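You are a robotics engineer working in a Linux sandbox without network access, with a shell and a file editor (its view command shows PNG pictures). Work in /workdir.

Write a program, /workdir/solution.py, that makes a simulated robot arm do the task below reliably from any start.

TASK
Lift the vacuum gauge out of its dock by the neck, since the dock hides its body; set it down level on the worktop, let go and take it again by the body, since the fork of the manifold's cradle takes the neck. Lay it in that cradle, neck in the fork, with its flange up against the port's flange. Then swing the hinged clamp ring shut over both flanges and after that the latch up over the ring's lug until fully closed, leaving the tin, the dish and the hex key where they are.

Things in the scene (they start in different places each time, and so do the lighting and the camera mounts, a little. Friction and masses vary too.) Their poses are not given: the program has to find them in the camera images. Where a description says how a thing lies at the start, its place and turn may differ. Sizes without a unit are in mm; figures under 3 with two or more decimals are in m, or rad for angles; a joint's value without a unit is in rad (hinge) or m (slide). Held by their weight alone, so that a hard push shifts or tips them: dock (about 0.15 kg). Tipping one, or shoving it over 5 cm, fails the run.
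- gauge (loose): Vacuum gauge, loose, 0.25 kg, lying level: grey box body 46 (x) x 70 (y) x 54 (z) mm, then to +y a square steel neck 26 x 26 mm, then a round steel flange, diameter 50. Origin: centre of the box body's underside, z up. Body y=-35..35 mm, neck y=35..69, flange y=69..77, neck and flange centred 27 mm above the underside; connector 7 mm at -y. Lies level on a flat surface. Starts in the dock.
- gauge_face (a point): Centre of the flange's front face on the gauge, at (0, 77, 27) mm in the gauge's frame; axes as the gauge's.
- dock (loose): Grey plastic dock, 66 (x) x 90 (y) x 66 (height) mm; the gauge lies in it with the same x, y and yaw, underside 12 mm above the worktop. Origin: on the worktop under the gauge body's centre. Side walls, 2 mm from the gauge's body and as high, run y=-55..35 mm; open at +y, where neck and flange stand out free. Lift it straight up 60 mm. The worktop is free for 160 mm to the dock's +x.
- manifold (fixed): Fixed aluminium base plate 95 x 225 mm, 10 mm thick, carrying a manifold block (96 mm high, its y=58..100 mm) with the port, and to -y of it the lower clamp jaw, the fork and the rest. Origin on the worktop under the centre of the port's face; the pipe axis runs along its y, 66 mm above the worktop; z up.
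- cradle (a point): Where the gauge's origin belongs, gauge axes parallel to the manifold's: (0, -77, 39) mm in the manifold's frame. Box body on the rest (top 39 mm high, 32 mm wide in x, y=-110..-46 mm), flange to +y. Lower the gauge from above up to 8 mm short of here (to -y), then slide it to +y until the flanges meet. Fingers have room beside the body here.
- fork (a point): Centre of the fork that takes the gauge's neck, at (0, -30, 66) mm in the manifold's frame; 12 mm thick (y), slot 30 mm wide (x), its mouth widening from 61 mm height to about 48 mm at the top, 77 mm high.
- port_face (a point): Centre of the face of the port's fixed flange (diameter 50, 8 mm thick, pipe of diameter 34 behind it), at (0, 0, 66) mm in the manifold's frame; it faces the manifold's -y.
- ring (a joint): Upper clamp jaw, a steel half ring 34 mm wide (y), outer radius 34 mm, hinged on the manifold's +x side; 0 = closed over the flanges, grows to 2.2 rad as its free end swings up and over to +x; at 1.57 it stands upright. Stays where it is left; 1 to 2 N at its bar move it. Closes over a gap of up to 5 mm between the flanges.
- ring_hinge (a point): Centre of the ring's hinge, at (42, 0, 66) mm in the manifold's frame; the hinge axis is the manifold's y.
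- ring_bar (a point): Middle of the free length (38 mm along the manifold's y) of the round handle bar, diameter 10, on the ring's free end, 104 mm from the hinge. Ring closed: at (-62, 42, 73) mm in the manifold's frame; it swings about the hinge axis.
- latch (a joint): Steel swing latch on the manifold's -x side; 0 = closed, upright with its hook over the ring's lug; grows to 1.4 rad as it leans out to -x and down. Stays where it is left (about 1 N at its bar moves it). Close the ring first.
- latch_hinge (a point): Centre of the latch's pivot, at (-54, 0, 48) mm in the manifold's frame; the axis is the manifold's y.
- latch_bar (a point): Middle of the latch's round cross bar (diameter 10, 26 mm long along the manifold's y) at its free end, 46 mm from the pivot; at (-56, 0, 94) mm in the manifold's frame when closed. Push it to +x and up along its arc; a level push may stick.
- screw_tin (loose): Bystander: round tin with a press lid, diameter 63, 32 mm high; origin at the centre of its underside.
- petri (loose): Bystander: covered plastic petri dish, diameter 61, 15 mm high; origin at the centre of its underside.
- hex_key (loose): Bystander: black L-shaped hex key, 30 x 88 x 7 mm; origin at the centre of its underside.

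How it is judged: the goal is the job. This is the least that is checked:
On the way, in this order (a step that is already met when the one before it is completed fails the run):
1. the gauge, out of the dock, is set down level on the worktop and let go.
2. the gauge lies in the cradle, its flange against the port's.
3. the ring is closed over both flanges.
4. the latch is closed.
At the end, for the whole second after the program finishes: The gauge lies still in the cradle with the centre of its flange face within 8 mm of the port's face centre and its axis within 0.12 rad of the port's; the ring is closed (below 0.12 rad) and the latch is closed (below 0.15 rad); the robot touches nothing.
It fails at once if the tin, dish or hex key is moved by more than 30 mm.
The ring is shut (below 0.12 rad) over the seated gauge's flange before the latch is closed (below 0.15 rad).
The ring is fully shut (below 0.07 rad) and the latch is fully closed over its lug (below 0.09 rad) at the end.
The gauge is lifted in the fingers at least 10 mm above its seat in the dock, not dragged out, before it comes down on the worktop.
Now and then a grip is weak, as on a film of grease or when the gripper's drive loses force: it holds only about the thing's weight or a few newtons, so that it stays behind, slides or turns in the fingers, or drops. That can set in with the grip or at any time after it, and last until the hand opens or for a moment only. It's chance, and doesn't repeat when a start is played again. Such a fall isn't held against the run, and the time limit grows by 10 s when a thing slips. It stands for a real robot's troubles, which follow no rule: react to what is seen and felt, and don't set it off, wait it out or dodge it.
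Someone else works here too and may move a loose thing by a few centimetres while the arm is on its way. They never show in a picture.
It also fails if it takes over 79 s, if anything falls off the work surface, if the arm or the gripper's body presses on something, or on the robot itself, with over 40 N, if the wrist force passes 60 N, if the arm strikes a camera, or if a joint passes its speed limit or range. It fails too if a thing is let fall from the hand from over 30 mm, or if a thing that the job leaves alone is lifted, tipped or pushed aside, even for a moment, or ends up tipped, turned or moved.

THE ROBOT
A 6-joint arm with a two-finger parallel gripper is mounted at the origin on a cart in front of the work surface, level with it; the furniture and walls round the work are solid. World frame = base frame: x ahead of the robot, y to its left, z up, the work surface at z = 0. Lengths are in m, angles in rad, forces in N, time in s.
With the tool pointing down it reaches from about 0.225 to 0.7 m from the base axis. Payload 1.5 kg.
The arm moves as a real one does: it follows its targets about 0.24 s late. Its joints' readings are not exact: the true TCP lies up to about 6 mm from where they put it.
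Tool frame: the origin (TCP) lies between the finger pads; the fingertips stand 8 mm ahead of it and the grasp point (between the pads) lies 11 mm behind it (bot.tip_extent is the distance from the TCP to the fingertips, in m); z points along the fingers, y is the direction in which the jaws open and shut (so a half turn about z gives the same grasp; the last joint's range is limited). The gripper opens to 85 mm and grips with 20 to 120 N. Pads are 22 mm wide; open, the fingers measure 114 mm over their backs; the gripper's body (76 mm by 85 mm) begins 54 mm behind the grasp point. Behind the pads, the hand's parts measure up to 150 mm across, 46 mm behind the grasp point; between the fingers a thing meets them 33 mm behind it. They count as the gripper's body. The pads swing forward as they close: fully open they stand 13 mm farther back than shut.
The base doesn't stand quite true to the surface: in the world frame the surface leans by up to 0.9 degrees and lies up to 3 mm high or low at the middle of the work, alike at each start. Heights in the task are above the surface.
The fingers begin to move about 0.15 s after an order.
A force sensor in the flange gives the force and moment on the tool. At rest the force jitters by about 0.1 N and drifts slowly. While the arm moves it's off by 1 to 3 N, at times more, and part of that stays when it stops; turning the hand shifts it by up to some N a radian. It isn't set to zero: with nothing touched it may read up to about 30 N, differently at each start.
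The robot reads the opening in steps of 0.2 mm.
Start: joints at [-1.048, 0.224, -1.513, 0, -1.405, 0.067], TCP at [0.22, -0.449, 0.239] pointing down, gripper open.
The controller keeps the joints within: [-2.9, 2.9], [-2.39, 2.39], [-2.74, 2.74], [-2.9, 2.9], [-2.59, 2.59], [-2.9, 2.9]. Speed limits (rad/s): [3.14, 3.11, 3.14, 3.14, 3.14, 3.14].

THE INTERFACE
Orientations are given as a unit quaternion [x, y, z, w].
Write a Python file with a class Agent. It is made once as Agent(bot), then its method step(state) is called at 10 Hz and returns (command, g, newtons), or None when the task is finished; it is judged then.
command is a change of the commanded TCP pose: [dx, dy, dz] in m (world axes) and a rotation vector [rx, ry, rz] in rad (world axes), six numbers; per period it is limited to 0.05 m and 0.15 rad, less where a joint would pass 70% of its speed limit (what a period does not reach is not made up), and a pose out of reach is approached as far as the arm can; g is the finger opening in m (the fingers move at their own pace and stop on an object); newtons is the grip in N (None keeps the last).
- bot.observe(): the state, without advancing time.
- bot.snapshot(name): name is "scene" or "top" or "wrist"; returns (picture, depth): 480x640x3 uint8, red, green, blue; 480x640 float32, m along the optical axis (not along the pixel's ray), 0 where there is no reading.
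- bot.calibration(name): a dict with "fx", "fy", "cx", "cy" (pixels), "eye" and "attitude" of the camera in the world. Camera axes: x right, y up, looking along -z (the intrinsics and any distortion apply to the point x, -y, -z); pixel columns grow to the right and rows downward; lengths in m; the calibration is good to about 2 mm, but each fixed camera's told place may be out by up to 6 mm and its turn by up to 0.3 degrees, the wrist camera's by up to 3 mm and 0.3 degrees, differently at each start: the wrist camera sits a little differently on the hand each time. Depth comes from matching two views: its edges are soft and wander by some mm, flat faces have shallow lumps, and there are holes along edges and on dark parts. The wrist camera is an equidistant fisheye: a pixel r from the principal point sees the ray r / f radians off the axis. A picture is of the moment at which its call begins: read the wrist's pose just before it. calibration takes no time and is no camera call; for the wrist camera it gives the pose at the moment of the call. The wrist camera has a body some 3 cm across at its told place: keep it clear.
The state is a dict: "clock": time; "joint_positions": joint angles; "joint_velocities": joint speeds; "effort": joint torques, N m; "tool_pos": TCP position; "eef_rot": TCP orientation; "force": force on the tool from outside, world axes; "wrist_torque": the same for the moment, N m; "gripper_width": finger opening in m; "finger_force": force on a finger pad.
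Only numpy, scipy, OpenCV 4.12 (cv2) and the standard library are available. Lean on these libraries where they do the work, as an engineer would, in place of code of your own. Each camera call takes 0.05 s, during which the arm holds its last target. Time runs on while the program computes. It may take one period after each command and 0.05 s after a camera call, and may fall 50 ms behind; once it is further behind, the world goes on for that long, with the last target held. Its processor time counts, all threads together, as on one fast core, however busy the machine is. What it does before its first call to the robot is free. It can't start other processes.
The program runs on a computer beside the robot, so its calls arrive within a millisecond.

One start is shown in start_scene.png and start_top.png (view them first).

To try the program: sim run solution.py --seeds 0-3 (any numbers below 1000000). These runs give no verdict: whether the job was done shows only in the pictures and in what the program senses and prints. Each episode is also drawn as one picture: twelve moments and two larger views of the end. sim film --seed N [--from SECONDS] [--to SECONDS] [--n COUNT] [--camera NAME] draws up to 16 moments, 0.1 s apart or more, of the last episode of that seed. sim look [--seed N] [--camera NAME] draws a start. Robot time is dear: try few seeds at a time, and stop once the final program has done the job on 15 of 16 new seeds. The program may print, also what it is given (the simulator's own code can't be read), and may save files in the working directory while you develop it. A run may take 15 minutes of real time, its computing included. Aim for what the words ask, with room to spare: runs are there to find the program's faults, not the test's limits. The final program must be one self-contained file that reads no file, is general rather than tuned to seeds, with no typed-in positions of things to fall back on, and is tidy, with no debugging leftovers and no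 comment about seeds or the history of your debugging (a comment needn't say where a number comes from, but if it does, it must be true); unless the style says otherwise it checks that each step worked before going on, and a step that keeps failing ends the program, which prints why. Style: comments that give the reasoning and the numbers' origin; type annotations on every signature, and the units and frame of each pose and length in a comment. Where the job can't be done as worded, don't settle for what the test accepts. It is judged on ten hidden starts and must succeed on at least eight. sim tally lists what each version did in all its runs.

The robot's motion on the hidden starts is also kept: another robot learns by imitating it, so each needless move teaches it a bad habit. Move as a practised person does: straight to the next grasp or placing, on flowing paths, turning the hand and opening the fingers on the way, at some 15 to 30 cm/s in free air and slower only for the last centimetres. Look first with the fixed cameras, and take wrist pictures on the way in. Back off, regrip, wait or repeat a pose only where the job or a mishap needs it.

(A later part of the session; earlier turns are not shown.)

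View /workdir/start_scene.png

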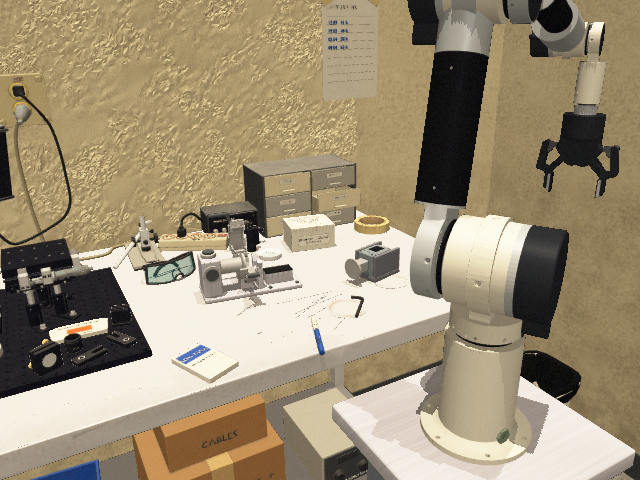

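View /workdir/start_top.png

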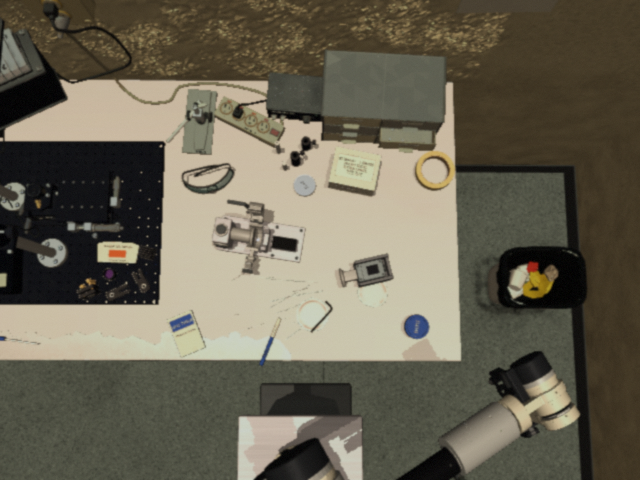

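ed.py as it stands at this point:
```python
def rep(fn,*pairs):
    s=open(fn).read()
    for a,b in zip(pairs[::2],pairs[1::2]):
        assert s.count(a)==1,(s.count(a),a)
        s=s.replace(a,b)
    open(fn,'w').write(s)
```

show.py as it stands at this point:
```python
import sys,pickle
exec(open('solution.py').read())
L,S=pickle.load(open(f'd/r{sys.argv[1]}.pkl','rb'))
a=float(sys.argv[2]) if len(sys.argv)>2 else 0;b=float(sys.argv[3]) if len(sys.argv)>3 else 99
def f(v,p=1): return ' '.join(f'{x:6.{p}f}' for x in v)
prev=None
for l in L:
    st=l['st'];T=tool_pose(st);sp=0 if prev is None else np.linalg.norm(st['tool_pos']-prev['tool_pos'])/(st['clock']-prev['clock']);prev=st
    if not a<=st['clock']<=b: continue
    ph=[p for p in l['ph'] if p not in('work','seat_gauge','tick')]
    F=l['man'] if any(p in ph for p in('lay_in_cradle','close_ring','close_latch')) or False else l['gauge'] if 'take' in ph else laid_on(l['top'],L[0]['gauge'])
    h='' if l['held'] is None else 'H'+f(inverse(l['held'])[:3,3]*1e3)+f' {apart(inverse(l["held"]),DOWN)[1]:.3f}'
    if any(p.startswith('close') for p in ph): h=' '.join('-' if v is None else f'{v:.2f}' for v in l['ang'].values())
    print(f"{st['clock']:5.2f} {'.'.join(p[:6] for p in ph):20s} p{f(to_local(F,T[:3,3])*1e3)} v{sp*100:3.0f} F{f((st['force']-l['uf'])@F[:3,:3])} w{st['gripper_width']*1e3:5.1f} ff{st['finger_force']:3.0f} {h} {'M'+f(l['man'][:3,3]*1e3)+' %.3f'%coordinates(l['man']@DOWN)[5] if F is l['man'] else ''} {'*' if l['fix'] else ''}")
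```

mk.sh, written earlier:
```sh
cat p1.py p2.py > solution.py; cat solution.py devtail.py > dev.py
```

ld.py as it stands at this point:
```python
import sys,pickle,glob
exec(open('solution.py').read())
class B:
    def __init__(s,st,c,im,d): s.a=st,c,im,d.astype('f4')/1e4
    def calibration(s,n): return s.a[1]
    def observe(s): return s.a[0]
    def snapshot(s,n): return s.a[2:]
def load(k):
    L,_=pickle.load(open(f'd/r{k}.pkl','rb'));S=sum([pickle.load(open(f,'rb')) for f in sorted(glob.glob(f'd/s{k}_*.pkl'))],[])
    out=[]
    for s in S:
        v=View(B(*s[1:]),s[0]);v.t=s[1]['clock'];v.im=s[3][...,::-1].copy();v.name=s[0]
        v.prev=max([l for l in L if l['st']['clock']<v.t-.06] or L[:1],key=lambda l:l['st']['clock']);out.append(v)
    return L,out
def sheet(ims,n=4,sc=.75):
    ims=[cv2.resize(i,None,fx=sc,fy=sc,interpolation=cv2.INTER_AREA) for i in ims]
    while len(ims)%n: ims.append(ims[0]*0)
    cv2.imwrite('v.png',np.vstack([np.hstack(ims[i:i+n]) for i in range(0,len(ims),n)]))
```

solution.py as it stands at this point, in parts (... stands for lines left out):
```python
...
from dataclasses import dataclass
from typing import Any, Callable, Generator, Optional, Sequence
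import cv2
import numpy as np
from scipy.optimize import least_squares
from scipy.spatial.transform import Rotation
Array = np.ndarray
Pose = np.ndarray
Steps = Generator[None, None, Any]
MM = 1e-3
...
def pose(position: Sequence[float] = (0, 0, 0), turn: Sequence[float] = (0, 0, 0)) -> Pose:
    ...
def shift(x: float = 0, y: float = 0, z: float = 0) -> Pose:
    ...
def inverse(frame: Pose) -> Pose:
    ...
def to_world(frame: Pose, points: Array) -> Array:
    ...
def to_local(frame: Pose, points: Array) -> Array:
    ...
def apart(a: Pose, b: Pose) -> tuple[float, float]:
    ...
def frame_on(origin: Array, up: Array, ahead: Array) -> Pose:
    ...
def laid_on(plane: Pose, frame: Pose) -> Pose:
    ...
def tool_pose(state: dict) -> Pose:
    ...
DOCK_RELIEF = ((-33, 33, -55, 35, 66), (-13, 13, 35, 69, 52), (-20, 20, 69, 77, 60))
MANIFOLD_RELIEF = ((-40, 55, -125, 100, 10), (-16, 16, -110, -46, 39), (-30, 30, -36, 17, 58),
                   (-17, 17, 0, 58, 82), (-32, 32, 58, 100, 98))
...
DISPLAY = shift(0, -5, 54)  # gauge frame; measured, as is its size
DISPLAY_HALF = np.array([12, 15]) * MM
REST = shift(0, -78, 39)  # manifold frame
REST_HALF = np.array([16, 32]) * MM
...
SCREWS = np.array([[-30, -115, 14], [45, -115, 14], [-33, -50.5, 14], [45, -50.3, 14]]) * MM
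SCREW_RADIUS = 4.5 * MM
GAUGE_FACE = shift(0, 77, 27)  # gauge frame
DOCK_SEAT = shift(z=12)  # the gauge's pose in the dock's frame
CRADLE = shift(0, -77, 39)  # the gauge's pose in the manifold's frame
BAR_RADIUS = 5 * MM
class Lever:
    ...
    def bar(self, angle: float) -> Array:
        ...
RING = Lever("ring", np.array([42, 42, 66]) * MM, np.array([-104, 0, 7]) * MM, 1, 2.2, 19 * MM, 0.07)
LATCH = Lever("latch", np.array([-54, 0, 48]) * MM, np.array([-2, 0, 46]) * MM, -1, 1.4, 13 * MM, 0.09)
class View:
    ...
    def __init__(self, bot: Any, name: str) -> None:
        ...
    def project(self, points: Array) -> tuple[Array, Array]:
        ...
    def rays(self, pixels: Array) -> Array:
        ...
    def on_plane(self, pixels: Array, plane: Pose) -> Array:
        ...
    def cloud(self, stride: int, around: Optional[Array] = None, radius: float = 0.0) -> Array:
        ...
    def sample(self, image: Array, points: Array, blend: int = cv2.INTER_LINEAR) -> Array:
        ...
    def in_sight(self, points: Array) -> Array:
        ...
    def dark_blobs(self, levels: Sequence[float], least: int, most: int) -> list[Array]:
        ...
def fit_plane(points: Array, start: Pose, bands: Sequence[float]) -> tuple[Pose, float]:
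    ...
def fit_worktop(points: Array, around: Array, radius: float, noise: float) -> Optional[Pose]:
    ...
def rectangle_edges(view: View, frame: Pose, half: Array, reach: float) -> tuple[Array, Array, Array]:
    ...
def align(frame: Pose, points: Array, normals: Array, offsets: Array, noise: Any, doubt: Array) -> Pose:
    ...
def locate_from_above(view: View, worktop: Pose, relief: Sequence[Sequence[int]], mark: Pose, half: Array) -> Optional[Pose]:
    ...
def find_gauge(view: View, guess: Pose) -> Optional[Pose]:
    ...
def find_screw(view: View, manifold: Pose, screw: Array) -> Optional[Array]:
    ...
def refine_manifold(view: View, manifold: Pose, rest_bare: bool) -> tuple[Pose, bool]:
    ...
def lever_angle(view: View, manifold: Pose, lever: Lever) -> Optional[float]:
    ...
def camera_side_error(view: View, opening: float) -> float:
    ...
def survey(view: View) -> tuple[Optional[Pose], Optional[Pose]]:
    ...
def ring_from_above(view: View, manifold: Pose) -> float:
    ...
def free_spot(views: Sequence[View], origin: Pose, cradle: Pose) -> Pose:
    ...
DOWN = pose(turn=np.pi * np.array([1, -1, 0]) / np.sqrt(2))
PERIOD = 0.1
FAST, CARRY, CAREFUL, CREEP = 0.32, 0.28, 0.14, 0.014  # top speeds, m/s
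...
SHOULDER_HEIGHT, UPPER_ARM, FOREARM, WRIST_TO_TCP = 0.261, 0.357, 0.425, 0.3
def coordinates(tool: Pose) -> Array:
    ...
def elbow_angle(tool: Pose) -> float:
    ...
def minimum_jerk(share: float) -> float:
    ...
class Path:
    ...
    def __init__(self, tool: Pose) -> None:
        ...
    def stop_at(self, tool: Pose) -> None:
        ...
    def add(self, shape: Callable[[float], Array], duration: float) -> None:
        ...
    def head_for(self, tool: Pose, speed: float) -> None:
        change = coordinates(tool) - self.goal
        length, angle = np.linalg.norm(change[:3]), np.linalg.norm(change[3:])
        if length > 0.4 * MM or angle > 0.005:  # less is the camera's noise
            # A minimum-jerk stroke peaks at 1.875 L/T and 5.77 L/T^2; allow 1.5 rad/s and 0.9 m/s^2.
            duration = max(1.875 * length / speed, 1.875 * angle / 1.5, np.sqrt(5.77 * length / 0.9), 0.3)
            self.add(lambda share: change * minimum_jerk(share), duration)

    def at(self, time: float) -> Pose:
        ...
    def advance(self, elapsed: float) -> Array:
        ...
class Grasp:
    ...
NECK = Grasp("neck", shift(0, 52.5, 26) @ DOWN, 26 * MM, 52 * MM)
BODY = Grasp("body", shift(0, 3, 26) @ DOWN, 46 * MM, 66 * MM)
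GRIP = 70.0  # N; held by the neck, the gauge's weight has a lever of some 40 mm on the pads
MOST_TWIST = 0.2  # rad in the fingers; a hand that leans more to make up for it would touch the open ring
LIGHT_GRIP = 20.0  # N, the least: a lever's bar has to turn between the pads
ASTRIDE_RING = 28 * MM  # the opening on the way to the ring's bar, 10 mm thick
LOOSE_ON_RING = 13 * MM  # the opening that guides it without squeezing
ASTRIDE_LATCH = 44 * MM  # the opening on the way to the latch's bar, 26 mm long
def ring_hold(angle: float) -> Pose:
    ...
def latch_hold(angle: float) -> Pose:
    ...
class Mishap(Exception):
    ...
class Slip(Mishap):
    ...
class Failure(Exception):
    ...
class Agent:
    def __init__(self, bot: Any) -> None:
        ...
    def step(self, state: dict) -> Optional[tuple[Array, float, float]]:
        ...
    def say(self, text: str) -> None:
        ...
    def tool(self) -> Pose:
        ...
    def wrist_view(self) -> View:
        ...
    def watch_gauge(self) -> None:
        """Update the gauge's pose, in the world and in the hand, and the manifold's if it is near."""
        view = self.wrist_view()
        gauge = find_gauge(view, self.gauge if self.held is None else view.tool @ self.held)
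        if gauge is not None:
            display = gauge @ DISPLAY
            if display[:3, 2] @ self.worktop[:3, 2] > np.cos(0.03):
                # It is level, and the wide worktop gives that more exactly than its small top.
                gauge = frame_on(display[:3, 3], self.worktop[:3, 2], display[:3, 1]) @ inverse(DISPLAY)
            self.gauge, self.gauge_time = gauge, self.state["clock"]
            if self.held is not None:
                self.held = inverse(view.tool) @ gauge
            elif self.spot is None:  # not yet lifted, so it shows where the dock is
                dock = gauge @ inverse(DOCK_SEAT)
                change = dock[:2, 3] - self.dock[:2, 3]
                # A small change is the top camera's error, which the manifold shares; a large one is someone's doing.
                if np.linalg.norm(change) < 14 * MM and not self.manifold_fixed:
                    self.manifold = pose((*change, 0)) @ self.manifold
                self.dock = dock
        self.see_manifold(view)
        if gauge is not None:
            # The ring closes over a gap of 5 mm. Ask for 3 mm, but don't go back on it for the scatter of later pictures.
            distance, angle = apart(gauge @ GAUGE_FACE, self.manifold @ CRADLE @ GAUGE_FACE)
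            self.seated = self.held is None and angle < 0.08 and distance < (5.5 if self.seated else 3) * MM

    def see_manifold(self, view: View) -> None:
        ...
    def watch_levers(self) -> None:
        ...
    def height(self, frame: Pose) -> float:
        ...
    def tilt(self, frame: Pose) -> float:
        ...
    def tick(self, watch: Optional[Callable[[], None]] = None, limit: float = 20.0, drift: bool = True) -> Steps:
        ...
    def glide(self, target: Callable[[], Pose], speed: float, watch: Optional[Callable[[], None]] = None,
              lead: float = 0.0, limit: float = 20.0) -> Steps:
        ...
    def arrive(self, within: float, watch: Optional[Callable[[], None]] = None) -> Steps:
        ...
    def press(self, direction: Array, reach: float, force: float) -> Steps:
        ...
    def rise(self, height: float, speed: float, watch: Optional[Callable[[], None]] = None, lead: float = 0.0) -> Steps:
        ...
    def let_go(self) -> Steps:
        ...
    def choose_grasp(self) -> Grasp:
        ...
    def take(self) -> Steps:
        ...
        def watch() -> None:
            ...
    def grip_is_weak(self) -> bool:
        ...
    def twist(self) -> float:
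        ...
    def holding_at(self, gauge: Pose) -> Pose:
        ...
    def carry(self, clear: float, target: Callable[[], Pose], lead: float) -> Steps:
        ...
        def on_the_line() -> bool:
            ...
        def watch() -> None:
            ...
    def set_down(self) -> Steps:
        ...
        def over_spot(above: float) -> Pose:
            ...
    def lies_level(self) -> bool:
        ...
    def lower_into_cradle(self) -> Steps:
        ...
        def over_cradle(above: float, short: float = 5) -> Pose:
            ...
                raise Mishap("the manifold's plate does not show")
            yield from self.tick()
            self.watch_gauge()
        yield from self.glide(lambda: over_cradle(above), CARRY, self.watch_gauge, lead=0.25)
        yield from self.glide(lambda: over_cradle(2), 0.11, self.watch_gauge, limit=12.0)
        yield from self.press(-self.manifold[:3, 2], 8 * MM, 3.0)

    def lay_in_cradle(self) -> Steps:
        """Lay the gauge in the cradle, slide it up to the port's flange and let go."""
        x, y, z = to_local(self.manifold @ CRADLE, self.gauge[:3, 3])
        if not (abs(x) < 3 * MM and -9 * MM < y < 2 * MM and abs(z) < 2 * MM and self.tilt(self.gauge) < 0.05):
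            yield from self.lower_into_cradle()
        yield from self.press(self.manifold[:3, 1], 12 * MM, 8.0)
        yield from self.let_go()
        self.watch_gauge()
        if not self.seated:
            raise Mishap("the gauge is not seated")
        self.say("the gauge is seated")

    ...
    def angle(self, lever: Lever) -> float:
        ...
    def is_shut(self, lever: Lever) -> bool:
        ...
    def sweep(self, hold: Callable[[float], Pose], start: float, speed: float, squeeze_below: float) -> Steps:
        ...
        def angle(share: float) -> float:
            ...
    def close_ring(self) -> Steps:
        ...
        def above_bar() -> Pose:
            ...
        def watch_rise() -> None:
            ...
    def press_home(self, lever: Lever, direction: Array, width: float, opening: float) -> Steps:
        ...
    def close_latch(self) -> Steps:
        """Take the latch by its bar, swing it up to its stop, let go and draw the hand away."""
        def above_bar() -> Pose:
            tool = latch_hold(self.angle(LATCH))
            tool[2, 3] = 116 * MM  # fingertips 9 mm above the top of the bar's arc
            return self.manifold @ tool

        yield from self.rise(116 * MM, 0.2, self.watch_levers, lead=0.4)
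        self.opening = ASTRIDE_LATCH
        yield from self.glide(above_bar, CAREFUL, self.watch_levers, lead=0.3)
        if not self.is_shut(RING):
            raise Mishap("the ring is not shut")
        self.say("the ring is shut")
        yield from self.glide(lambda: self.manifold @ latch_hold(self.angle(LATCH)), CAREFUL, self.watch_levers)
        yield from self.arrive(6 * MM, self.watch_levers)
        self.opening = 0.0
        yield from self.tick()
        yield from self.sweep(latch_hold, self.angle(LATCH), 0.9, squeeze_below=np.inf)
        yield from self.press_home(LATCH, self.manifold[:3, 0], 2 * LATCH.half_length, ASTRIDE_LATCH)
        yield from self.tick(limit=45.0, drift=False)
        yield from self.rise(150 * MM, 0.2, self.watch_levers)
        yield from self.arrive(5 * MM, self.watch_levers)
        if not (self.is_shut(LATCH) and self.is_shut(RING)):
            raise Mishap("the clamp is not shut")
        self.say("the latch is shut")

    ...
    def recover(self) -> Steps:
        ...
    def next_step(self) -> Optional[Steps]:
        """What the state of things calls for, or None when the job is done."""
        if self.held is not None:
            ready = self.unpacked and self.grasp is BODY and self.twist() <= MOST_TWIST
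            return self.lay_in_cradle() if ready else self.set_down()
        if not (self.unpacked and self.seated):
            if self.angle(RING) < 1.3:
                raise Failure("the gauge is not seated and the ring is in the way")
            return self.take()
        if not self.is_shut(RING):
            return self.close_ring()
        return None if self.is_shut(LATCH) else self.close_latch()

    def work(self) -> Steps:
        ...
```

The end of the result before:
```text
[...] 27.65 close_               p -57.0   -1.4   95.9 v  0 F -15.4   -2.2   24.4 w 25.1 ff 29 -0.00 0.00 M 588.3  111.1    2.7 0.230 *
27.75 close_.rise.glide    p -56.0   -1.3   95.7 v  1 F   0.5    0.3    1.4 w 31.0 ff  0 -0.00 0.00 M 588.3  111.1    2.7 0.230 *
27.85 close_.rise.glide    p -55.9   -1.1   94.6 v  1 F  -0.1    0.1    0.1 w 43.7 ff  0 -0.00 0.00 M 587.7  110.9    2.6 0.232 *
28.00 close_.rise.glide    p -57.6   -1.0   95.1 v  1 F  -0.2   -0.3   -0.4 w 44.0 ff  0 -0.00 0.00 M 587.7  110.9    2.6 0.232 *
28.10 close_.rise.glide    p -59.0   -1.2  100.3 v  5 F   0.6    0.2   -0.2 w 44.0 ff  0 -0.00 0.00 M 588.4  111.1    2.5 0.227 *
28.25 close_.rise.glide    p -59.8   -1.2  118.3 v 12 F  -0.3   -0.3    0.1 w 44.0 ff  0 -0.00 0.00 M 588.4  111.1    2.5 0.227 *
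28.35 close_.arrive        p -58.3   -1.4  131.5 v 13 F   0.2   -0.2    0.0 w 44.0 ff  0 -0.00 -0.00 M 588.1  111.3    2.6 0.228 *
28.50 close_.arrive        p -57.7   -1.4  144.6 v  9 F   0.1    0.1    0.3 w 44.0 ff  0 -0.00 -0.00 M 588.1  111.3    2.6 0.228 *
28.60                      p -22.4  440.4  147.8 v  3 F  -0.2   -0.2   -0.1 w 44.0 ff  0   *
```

```bash
cd /workdir; python3 - <<'E'
from ed import rep
rep('p2.py','''            # The ring closes over a gap of 5 mm. Ask for 3 mm, but don't go back on it for the scatter of later pictures.
            distance, angle = apart(gauge @ GAUGE_FACE, self.manifold @ CRADLE @ GAUGE_FACE)
            self.seated = self.held is None and angle < 0.08 and distance < (5.5 if self.seated else 3) * MM
''','''            # The fork leaves 2 mm to either side, and the ring closes over a gap of 5 mm. Ask for a gap
            # under 2.5 mm, but don't go back on it for the scatter of later pictures.
            cradle = self.manifold @ CRADLE
            miss = np.abs(to_local(cradle @ GAUGE_FACE, (gauge @ GAUGE_FACE)[:3, 3]))
            allowed = np.array([6, 5, 6] if self.seated else [4.5, 2.5, 4]) * MM
            self.seated = self.held is None and bool(np.all(miss < allowed)) and apart(gauge, cradle)[1] < 0.08
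''',"1.875 * angle / 1.5,","1.875 * angle / 2,","allow 1.5 rad/s and 0.9 m/s^2.","allow 0.9 m/s^2.\n            # A long turn asks for 2 rad/s, and `advance` flattens its peak.",
'''ASTRIDE_LATCH)
        yield from self.tick(limit=45.0, drift=False)
''','''ASTRIDE_LATCH)
''')
E
cat > summ.py <<'E'
from ld import *
for k in sys.argv[1:]:
    L,_=pickle.load(open(f'd/r{k}.pkl','rb'));out={}
    for l in L:
        ph=[p for p in l['ph'] if p not in('work','tick','glide','rise','arrive')];key='.'.join(p[:9] for p in ph[-2:])
        out[key]=max(out.get(key,0),np.linalg.norm(l['st']['force']-l['uf']))
    print('log',k,' '.join(f'{a}:{b:.0f}' for a,b in out.items() if b>8),'cpu %.3f'%max(l['cpu'] for l in L[1:]))
    for a,b in zip(L,L[1:]):
        if 'lay_in_cradle' in a['ph'] and 'lay_in_cradle' not in b['ph']:
            E=inverse(b['man']@CRADLE@GAUGE_FACE)@b['gauge']@GAUGE_FACE;print('   seat',np.round(E[:3,3]*1e3,1),np.round(Rotation.from_matrix(E[:3,:3]).as_rotvec(),3),end='')
    fx=[i for i,l in enumerate(L) if l['fix']]
    if fx: print('  prior err',np.round((L[fx[0]-1]['man']-L[min(fx[0]+10,len(L)-1)]['man'])[:2,3]*1e3,1),'y at fix %.0f'%(to_local(L[fx[0]]['man'],L[fx[0]]['st']['tool_pos'])[1]*1e3),end='')
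    sd=[l for l in L if 'set_down' in l['ph']]
    if sd: print(' spot',np.round(to_local(sd[0]['gauge'],sd[-1]['gauge'][:3,3])[:2]*1e3),'r %.3f'%max(np.hypot(*l['st']['tool_pos'][:2]) for l in L))
E
sh mk.sh; sim run dev.py --seeds 2-5; python3 summ.py 7 8 9 10 11
```

```text
seed 2: ran (25.92 s, 0.07 s of it while the program computed)
  peaks (forces smoothed over 0.04 s; joint_speed as a share of its limit): {'wrist_N': 35.03, 'joint_speed': 0.38}
  printed:
    log 11
      4.4 s  holding the gauge by the neck
      7.1 s  the gauge lies on the worktop
      8.3 s  holding the gauge by the body
     12.0 s  the gauge is seated
     18.2 s  the ring is shut
     21.1 s  the clamp is not shut
     21.7 s  the ring is shut
     24.4 s  the latch is shut
    {'ring': -5.551115123125783e-17, 'latch': -5.551115123125783e-17}
seed 3: ran (9.65 s)
  peaks (forces smoothed over 0.04 s; joint_speed as a share of its limit): {'wrist_N': 17.79, 'joint_speed': 0.3}
  printed:
    log 9
      3.8 s  holding the gauge by the neck
      6.5 s  the gauge does not lie level on the worktop
      8.2 s  giving up: the gauge is not to be seen
    {'ring': 1.794062146319288, 'latch': 1.4}
seed 4: ran (26.85 s)
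  peaks (forces smoothed over 0.04 s; joint_speed as a share of its limit): {'wrist_N': 35.55, 'joint_speed': 0.38}
  printed:
    log 10
      3.8 s  holding the gauge by the neck
      6.5 s  the gauge lies on the worktop
      7.7 s  holding the gauge by the body
     12.8 s  the gauge is seated
     18.9 s  the ring is shut
     21.9 s  the clamp is not shut
     22.5 s  the ring is shut
     25.4 s  the latch is shut
    {'ring': -5.551115123125783e-17, 'latch': -5.551115123125783e-17}
seed 5: ran (26.05 s)
  peaks (forces smoothed over 0.04 s; joint_speed as a share of its limit): {'wrist_N': 29.66, 'joint_speed': 0.43}
  printed:
    log 8
      3.1 s  holding the gauge by the neck
      5.8 s  the gauge lies on the worktop
      7.0 s  holding the gauge by the body
     12.2 s  the gauge is seated
     18.2 s  the ring is shut
     21.2 s  the clamp is not shut
     21.8 s  the ring is shut
     24.6 s  the latch is shut
    {'ring': -5.551115123125783e-17, 'latch': -5.551115123125783e-17}
seed 2 drawn, picture: /workdir/pics/film_26_2.png
seed 3 drawn, picture: /workdir/pics/film_26_3.png
seed 4 drawn, picture: /workdir/pics/film_26_4.png
seed 5 drawn, picture: /workdir/pics/film_26_5.png
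4 run
log 7 take:29 set_down.carry:9 set_down.let_go:13 lay_in_cr.press:20 lay_in_cr.let_go:16 close_rin.sweep:8 press_hom.press:22 close_rin.press_hom:18 close_lat:29 close_lat.sweep:28 close_lat.press_hom:25 cpu 0.065
   seat [ 2.6 -1.5  0.7] [-0.    -0.    -0.017]   seat [ 3.  -1.4  0.7] [ 0.     0.    -0.021]   seat [ 2.8 -1.4  0.7] [-0.     0.    -0.014]   seat [ 2.7 -1.2  0.7] [ 0.    -0.    -0.012]  prior err [ 2.5 -2. ] y at fix -89 spot [107.  94.] r 0.668
log 8 take:26 set_down.carry:11 set_down.let_go:13 lay_in_cr.press:19 lay_in_cr.let_go:14 press_hom.press:24 close_rin.press_hom:17 close_lat:30 close_lat.sweep:26 close_lat.press_hom:26 cpu 0.056
   seat [ 1.  -1.2  0.7] [ 0.    0.   -0.01]  prior err [-0.5 -4.2] y at fix -91 spot [102. 100.] r 0.722
log 9 take:11 set_down.carry:10 set_down.let_go:21 cpu 0.037
 spot [-93.  33.] r 0.647
log 10 take:25 set_down.carry:11 set_down.let_go:21 lay_in_cr.press:26 lay_in_cr.let_go:19 press_hom.press:28 close_rin.press_hom:18 close_lat:36 close_lat.sweep:28 close_lat.press_hom:32 cpu 0.059
   seat [ 1.  -1.3  0.7] [-0.     0.    -0.008]  prior err [ 4.5 -5.1] y at fix -137 spot [-97.  25.] r 0.656
log 11 take:30 set_down.carry:10 set_down.let_go:22 lay_in_cr.press:19 lay_in_cr.let_go:17 close_rin.sweep:9 press_hom.press:29 close_rin.press_hom:16 close_lat:36 close_lat.sweep:30 close_lat.press_hom:32 cpu 0.056
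   seat [-0.9 -1.2  0.2] [-0.     0.    -0.004]  prior err [0.7 0.5] y at fix -165 spot [-97.  -2.] r 0.633
```

```bash
cd /workdir; python3 show.py 10 18.8 22.6;python3 show.py 11 19.4 21.3;  python3 show.py 9 3.5 9; cat > t7.py <<'E'
from ld import *
L,V=load(9);ims=[min(V,key=lambda v:abs(v.t-t)).im for t in (3,3.7,5,6.4,7,8.1)]
for v in V[2:-3]: print(round(v.t,2),find_gauge(v,v.prev['gauge']) is not None,end=' ')
L,V=load(10);ims+=[min(V,key=lambda v:abs(v.t-t)).im for t in (18.8,19.6,20.2,20.8,21.5,21.9)]
sheet(ims)
E
python3 t7.py
```

View /workdir/v.png

```text
18.85 close_.glide         p -85.2   12.6  119.6 v  4 F   1.0   -0.4   -0.5 w 44.0 ff  0 -0.00 0.87 M 529.3  206.8   -1.5 -0.215 *
18.95 close_.glide         p -87.2    9.4  119.6 v  3 F   0.9   -0.4    0.1 w 44.0 ff  0 -0.00 0.87 M 529.4  207.0   -1.4 -0.215 *
19.10 close_.glide         p -90.1    5.7  119.6 v  3 F   0.8   -0.1    0.2 w 44.0 ff  0 -0.00 0.87 M 529.4  207.0   -1.4 -0.215 *
19.20 close_.glide         p -91.3    4.8  117.9 v  2 F   0.4   -0.3    0.3 w 44.0 ff  0 -0.00 0.87 M 529.4  206.5   -1.4 -0.215 *
19.35 close_.glide         p -91.7    4.1  112.1 v  4 F   0.1    0.2    0.7 w 44.0 ff  0 -0.00 0.87 M 529.4  206.5   -1.4 -0.215 *
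19.45 close_.arrive        p -91.5    3.6  102.6 v  9 F  -0.3    0.2   -0.4 w 44.0 ff  0 -0.00 0.86 M 529.4  206.5   -1.4 -0.215 *
19.60 close_.arrive        p -93.1    0.6   86.7 v 11 F   0.3   -0.4   -0.2 w 44.0 ff  0 -0.00 0.86 M 529.4  206.5   -1.4 -0.215 *
19.70 close_               p -93.0    0.1   82.4 v  4 F   0.3   -0.3   -0.2 w 44.0 ff  0 -0.00 0.86 M 529.4  206.5   -1.3 -0.215 *
19.85 close_.sweep         p -92.6   -0.1   80.5 v  1 F   0.1    0.1    0.0 w 44.0 ff  0 -0.00 0.86 M 529.4  206.5   -1.3 -0.215 *
19.95 close_.sweep         p -92.6   -0.2   79.9 v  1 F  -0.1    0.8   -0.0 w 38.1 ff  0 -0.00 0.86 M 529.4  206.5   -1.3 -0.215 *
20.10 close_.sweep         p -93.0   -1.0   79.5 v  1 F  -7.5   -4.7    6.8 w 25.1 ff 26 -0.00 0.86 M 529.4  206.5   -1.3 -0.215 *
20.20 close_.sweep         p -93.0   -1.2   79.5 v  0 F  -6.5    0.2    7.2 w 25.1 ff 26 -0.00 0.86 M 529.4  206.5   -1.4 -0.215 *
20.35 close_.sweep         p -91.3   -1.3   81.6 v  2 F  -9.4    1.8    4.8 w 25.1 ff 26 -0.00 0.86 M 529.4  206.5   -1.4 -0.215 *
20.45 close_.sweep         p -88.7   -1.3   84.1 v  4 F -13.2    2.2    7.3 w 25.1 ff 26 -0.00 0.86 M 529.4  206.5   -1.4 -0.215 *
20.60 close_.sweep         p -81.9   -1.2   89.0 v  6 F -16.7   -1.3   16.8 w 25.1 ff 27 -0.00 0.86 M 529.4  206.5   -1.4 -0.215 *
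20.70 close_.sweep         p -76.5   -1.1   91.8 v  6 F -16.1   -3.0   21.4 w 25.1 ff 28 -0.00 0.86 M 529.4  206.5   -1.4 -0.215 *
20.85 close_.press_.press  p -68.4   -0.9   94.5 v  6 F -11.5   -5.9   23.6 w 25.1 ff 28 -0.00 0.86 M 529.4  206.5   -1.4 -0.215 *
20.95 close_.press_        p -65.1   -0.9   95.2 v  3 F -10.2   -5.2   22.4 w 25.1 ff 28 -0.00 0.00 M 529.4  206.5   -1.4 -0.215 *
21.05 close_.rise.glide    p -63.0   -0.8   95.5 v  2 F  -8.3   -5.6   21.9 w 25.1 ff 28 -0.00 0.00 M 529.4  206.5   -1.4 -0.215 *
21.15 close_.rise.glide    p -62.1   -0.8   95.4 v  0 F  -0.1    0.5    0.8 w 31.0 ff  0 -0.00 0.00 M 528.8  207.1   -1.4 -0.206 *
21.30 close_.rise.glide    p -63.4   -2.1   94.5 v  1 F  -0.1   -0.2   -0.7 w 44.0 ff  0 -0.00 0.00 M 528.8  207.1   -1.4 -0.206 *
21.40 close_.rise.glide    p -64.1   -2.0   99.7 v  5 F   0.4    0.2   -0.5 w 44.0 ff  0 -0.00 0.00 M 528.9  207.4   -1.4 -0.205 *
21.55 close_.rise.glide    p -66.4   -2.2  117.5 v 12 F  -0.4    0.0    0.1 w 44.0 ff  0 -0.00 0.00 M 528.9  207.4   -1.4 -0.205 *
21.65 close_.arrive        p -65.0   -0.6  131.0 v 14 F   0.3    0.2    0.3 w 44.0 ff  0 -0.00 0.12 M 528.3  207.4   -1.4 -0.201 *
21.80 close_.arrive        p -64.6    0.2  144.3 v  9 F  -0.1   -0.0    0.2 w 44.0 ff  0 -0.00 0.12 M 528.3  207.4   -1.4 -0.201 *
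21.90 recove               p-235.3  485.1  147.6 v  3 F   0.1   -0.1   -0.2 w 44.0 ff  0   *
22.05 recove               p-235.5  485.0  149.3 v  1 F   0.2    0.1    0.0 w 44.0 ff  0   *
22.15 recove               p-235.4  485.0  149.4 v  0 F   0.1   -0.0   -0.1 w 49.9 ff  0   *
22.25 recove               p-235.4  484.9  149.4 v  0 F  -0.0    0.1   -0.1 w 58.9 ff  0   *
22.35 close_.glide         p -65.0   -0.5  149.4 v  0 F   0.0    0.0    0.0 w 59.0 ff  0 -0.00 0.12 M 528.5  207.7   -1.5 -0.200 *
22.50 close_.glide         p -64.8   -0.3  149.5 v  0 F  -0.0   -0.0    0.0 w 59.0 ff  0 -0.00 0.12 M 528.5  207.7   -1.5 -0.200 *
22.60 close_.glide         p -63.2    1.1  149.2 v  2 F   0.0   -0.2    0.2 w 53.1 ff  0 -0.00 0.13 M 528.4  207.7   -1.4 -0.199 *
19.48 close_.sweep         p -91.8   -1.9   81.3 v  0 F  -9.3    1.6    9.6 w 25.1 ff 26 -0.00 0.81 M 542.7   82.0    3.0 -0.197 *
19.62 close_.sweep         p -89.7   -1.9   83.5 v  2 F -13.3    1.5    8.4 w 25.1 ff 25 -0.00 0.81 M 542.7   82.0    3.0 -0.197 *
19.73 close_.sweep         p -86.9   -2.0   85.9 v  4 F -17.4    1.2   13.3 w 25.1 ff 26 -0.00 0.81 M 542.7   82.0    3.0 -0.197 *
19.88 close_.sweep         p -79.0   -1.9   90.8 v  6 F -18.9   -1.5   23.2 w 25.1 ff 27 -0.00 0.81 M 542.7   82.0    3.0 -0.197 *
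19.98 close_.press_.press  p -73.2   -0.7   93.3 v  7 F -14.7   -4.6   25.0 w 25.1 ff 27 -0.00 0.81 M 542.6   80.9    2.9 -0.198 *
20.12 close_.press_        p -65.1   -0.7   95.4 v  6 F  -9.3   -5.2   21.9 w 25.1 ff 27 -0.00 0.00 M 542.6   80.9    2.9 -0.198 *
20.23 close_.rise.glide    p -62.1   -0.8   95.8 v  3 F  -6.9   -4.4   20.2 w 25.1 ff 27 -0.00 0.00 M 542.6   80.9    2.9 -0.198 *
20.32 close_.rise.glide    p -61.0   -0.5   95.6 v  0 F   0.4    0.1    0.6 w 31.0 ff  0 -0.00 0.00 M 541.8   80.8    2.9 -0.198 *
20.48 close_.rise.glide    p -62.9   -1.4   95.0 v  1 F  -0.2   -0.1   -0.6 w 44.0 ff  0 -0.00 0.00 M 541.8   80.8    2.9 -0.198 *
20.57 close_.rise.glide    p -64.1   -1.7  100.3 v  6 F  -0.1   -0.0   -0.7 w 44.0 ff  0 -0.00 0.00 M 541.7   80.7    2.9 -0.198 *
20.73 close_.rise.glide    p -66.1   -1.4  117.9 v 12 F   0.1    0.2    0.2 w 44.0 ff  0 -0.00 0.00 M 541.7   80.7    2.9 -0.198 *
20.82 close_.arrive        p -65.5   -0.5  131.1 v 13 F  -0.6   -0.2    0.6 w 44.0 ff  0 -0.00 0.09 M 542.2   80.9    3.0 -0.199 *
20.98 close_.arrive        p -65.2    0.6  144.3 v  9 F   0.4   -0.0    0.1 w 44.0 ff  0 -0.00 0.09 M 542.2   80.9    3.0 -0.199 *
21.07 recove               p-155.4  227.4  147.4 v  3 F   0.1    0.3   -0.1 w 44.0 ff  0   *
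21.23 recove               p-155.7  227.5  149.1 v  1 F  -0.3   -0.2   -0.0 w 44.0 ff  0   *
 3.55 take                 p   0.4   52.2   27.4 v  1 F  -0.0    0.1    0.7 w 31.2 ff  0   
 3.65 take                 p   0.5   52.2   27.4 v  0 F   0.2    1.3   10.8 w 24.3 ff 71   
 3.75 set_do.carry.rise.glide p   3.2   59.2   40.9 v  0 F  -0.3    1.1    9.5 w 24.3 ff 71 H  -0.2   52.0   28.6 0.011  
 3.90 set_do.carry.rise.glide p   3.2   59.2   40.9 v  0 F  -0.0    0.4    8.8 w 24.3 ff 71 H  -0.2   52.0   28.6 0.011  
 4.00 set_do.carry.rise.glide p   3.2   59.2   41.0 v  0 F  -0.0    0.2    7.7 w 24.3 ff 71 H  -0.2   52.0   28.6 0.011  
 4.15 set_do.carry.rise.glide p   2.1   59.3   43.4 v  2 F   0.5   -0.4   -5.1 w 24.3 ff 70 H  -0.2   52.0   28.6 0.011  
 4.25 set_do.carry.glide   p   1.1   59.5   56.6 v 13 F  -0.1   -0.2   -3.9 w 24.3 ff 70 H  -0.1   52.2   29.0 0.008  
 4.40 set_do.carry.glide   p   4.3   58.7   87.3 v 21 F   0.4   -0.0   -0.7 w 24.3 ff 70 H  -0.1   52.2   29.0 0.008  
 4.50 set_do.carry.glide   p   2.1   59.3  101.7 v 15 F  -0.3    0.0   -0.8 w 24.3 ff 70 H  -0.1   52.2   29.0 0.008  
 4.65 set_do.carry.glide   p  -3.4   61.9  119.6 v 13 F   0.7   -0.0    0.2 w 24.3 ff 70 H  -0.1   52.2   29.0 0.008  
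 4.75 set_do.glide         p -19.5   67.0  122.2 v 17 F  -0.0    0.0   -0.5 w 24.3 ff 70 H  -0.1   52.2   29.0 0.007  
 4.90 set_do.glide         p -47.6   76.9  124.7 v 20 F  -0.8    0.3   -0.4 w 24.3 ff 70 H  -0.1   52.2   29.0 0.007  
 5.00 set_do.glide         p -64.2   83.0  124.3 v 18 F   0.1   -0.2   -0.1 w 24.3 ff 70 H  -0.0   52.2   29.0 0.007  
 5.15 set_do.glide         p -84.6   90.2  118.3 v 15 F  -0.3    0.1    0.4 w 24.3 ff 70 H  -0.0   52.2   29.0 0.007  
 5.25 set_do.glide         p -90.1   91.9  108.4 v 11 F   0.1   -0.4   -0.5 w 24.3 ff 70 H  -0.3   52.2   29.0 0.011  
 5.40 set_do.glide         p -93.1   93.0   88.3 v 14 F   0.0    0.3    0.5 w 24.3 ff 70 H  -0.3   52.2   29.0 0.011  
 5.50 set_do.glide         p -93.7   93.2   72.6 v 16 F   0.1   -0.2   -0.4 w 24.3 ff 70 H  -0.3   52.2   29.0 0.011  
 5.65 set_do.press         p -95.0   93.5   50.9 v 14 F   0.3    0.3    0.1 w 24.3 ff 70 H  -0.3   52.2   29.0 0.011  
 5.75 set_do.press         p -95.9   93.6   41.7 v  9 F   0.1    0.3    0.2 w 24.3 ff 70 H  -0.3   52.2   29.0 0.011  
 5.85 set_do.press         p -96.3   93.6   36.3 v  5 F  -0.3   -0.0   -0.3 w 24.3 ff 70 H  -0.3   52.2   29.0 0.011  
 5.95 set_do.press         p -96.4   93.6   33.0 v  3 F   0.0   -0.0   -0.1 w 24.3 ff 70 H  -0.3   52.2   29.0 0.011  
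 6.05 set_do.press         p -96.6   93.6   30.6 v  2 F  -0.4   -0.0    0.4 w 24.3 ff 70 H  -0.3   52.2   29.0 0.011  
 6.15 set_do.let_go        p -96.6   93.7   28.8 v  2 F  -1.4    1.8    8.5 w 24.3 ff 71   
 6.25 set_do.let_go        p -96.5   93.7   28.7 v  0 F  -3.3    3.8   20.5 w 24.3 ff 72   
 6.35 set_do.let_go        p -96.5   93.5   28.5 v  0 F   0.1    0.9    2.9 w 30.2 ff  0   
 6.45 recove               p -96.5   93.5   28.7 v  0 F   0.0    0.0    0.0 w 45.1 ff  0   
 6.60 recove               p -96.5   93.5   28.7 v  0 F   0.0    0.1    0.1 w 65.6 ff  0   
 6.70 recove               p -96.5   93.5   28.7 v  0 F   0.1   -0.0    0.1 w 65.9 ff  0   
 6.80 recove               p -96.5   93.4   28.7 v  0 F   0.1   -0.1   -0.1 w 65.9 ff  0   
 6.90 recove.rise.glide    p -96.5   93.2   28.8 v  0 F   0.0    0.0    0.0 w 65.9 ff  0   
 7.05 recove.rise.glide    p -96.5   93.1   28.8 v  0 F  -0.0    0.2    0.2 w 65.9 ff  0   
 7.15 recove.rise.glide    p -97.5   93.3   29.0 v  1 F   0.3    0.0   -0.6 w 65.9 ff  0   
 7.30 recove.rise.glide    p -99.6   93.6   35.8 v  5 F  -0.1   -0.2   -0.7 w 65.9 ff  0   
 7.40 recove.rise.glide    p -99.7   93.5   49.5 v 14 F  -0.2   -0.0   -0.4 w 65.9 ff  0   
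 7.55 recove.rise.glide    p -97.6   92.9   82.9 v 22 F   0.4   -0.2    0.0 w 65.9 ff  0   
 7.65 recove.rise.glide    p -97.9   92.7  107.8 v 25 F  -0.3   -0.2    0.5 w 65.9 ff  0   
 7.80 recove.rise.glide    p -96.2   92.6  148.7 v 27 F   0.1   -0.8    0.9 w 65.9 ff  0   
 7.90 recove.arrive        p -96.7   92.6  168.4 v 20 F  -0.4    0.2    0.7 w 65.9 ff  0   
 8.05 recove.arrive        p -96.7   92.6  188.4 v 13 F   0.4    0.3   -0.1 w 65.9 ff  0   
 8.15                      p -96.8   92.8  194.1 v  6 F   0.1    0.2   -0.4 w 65.9 ff  0   
0.2 False 0.45 False 0.7 False 0.95 False 1.2 False 1.45 True 1.7 True 1.95 True 2.2 False 2.45 False 2.7 False 2.95 False 3.2 False 3.75 True 4.0 True 4.25 True 4.5 False 4.75 True 5.0 True 5.25 True 5.5 False 6.45 False 6.9 False 7.15 False 7.4 False 7.65 False 7.9 False 8.15 False
```

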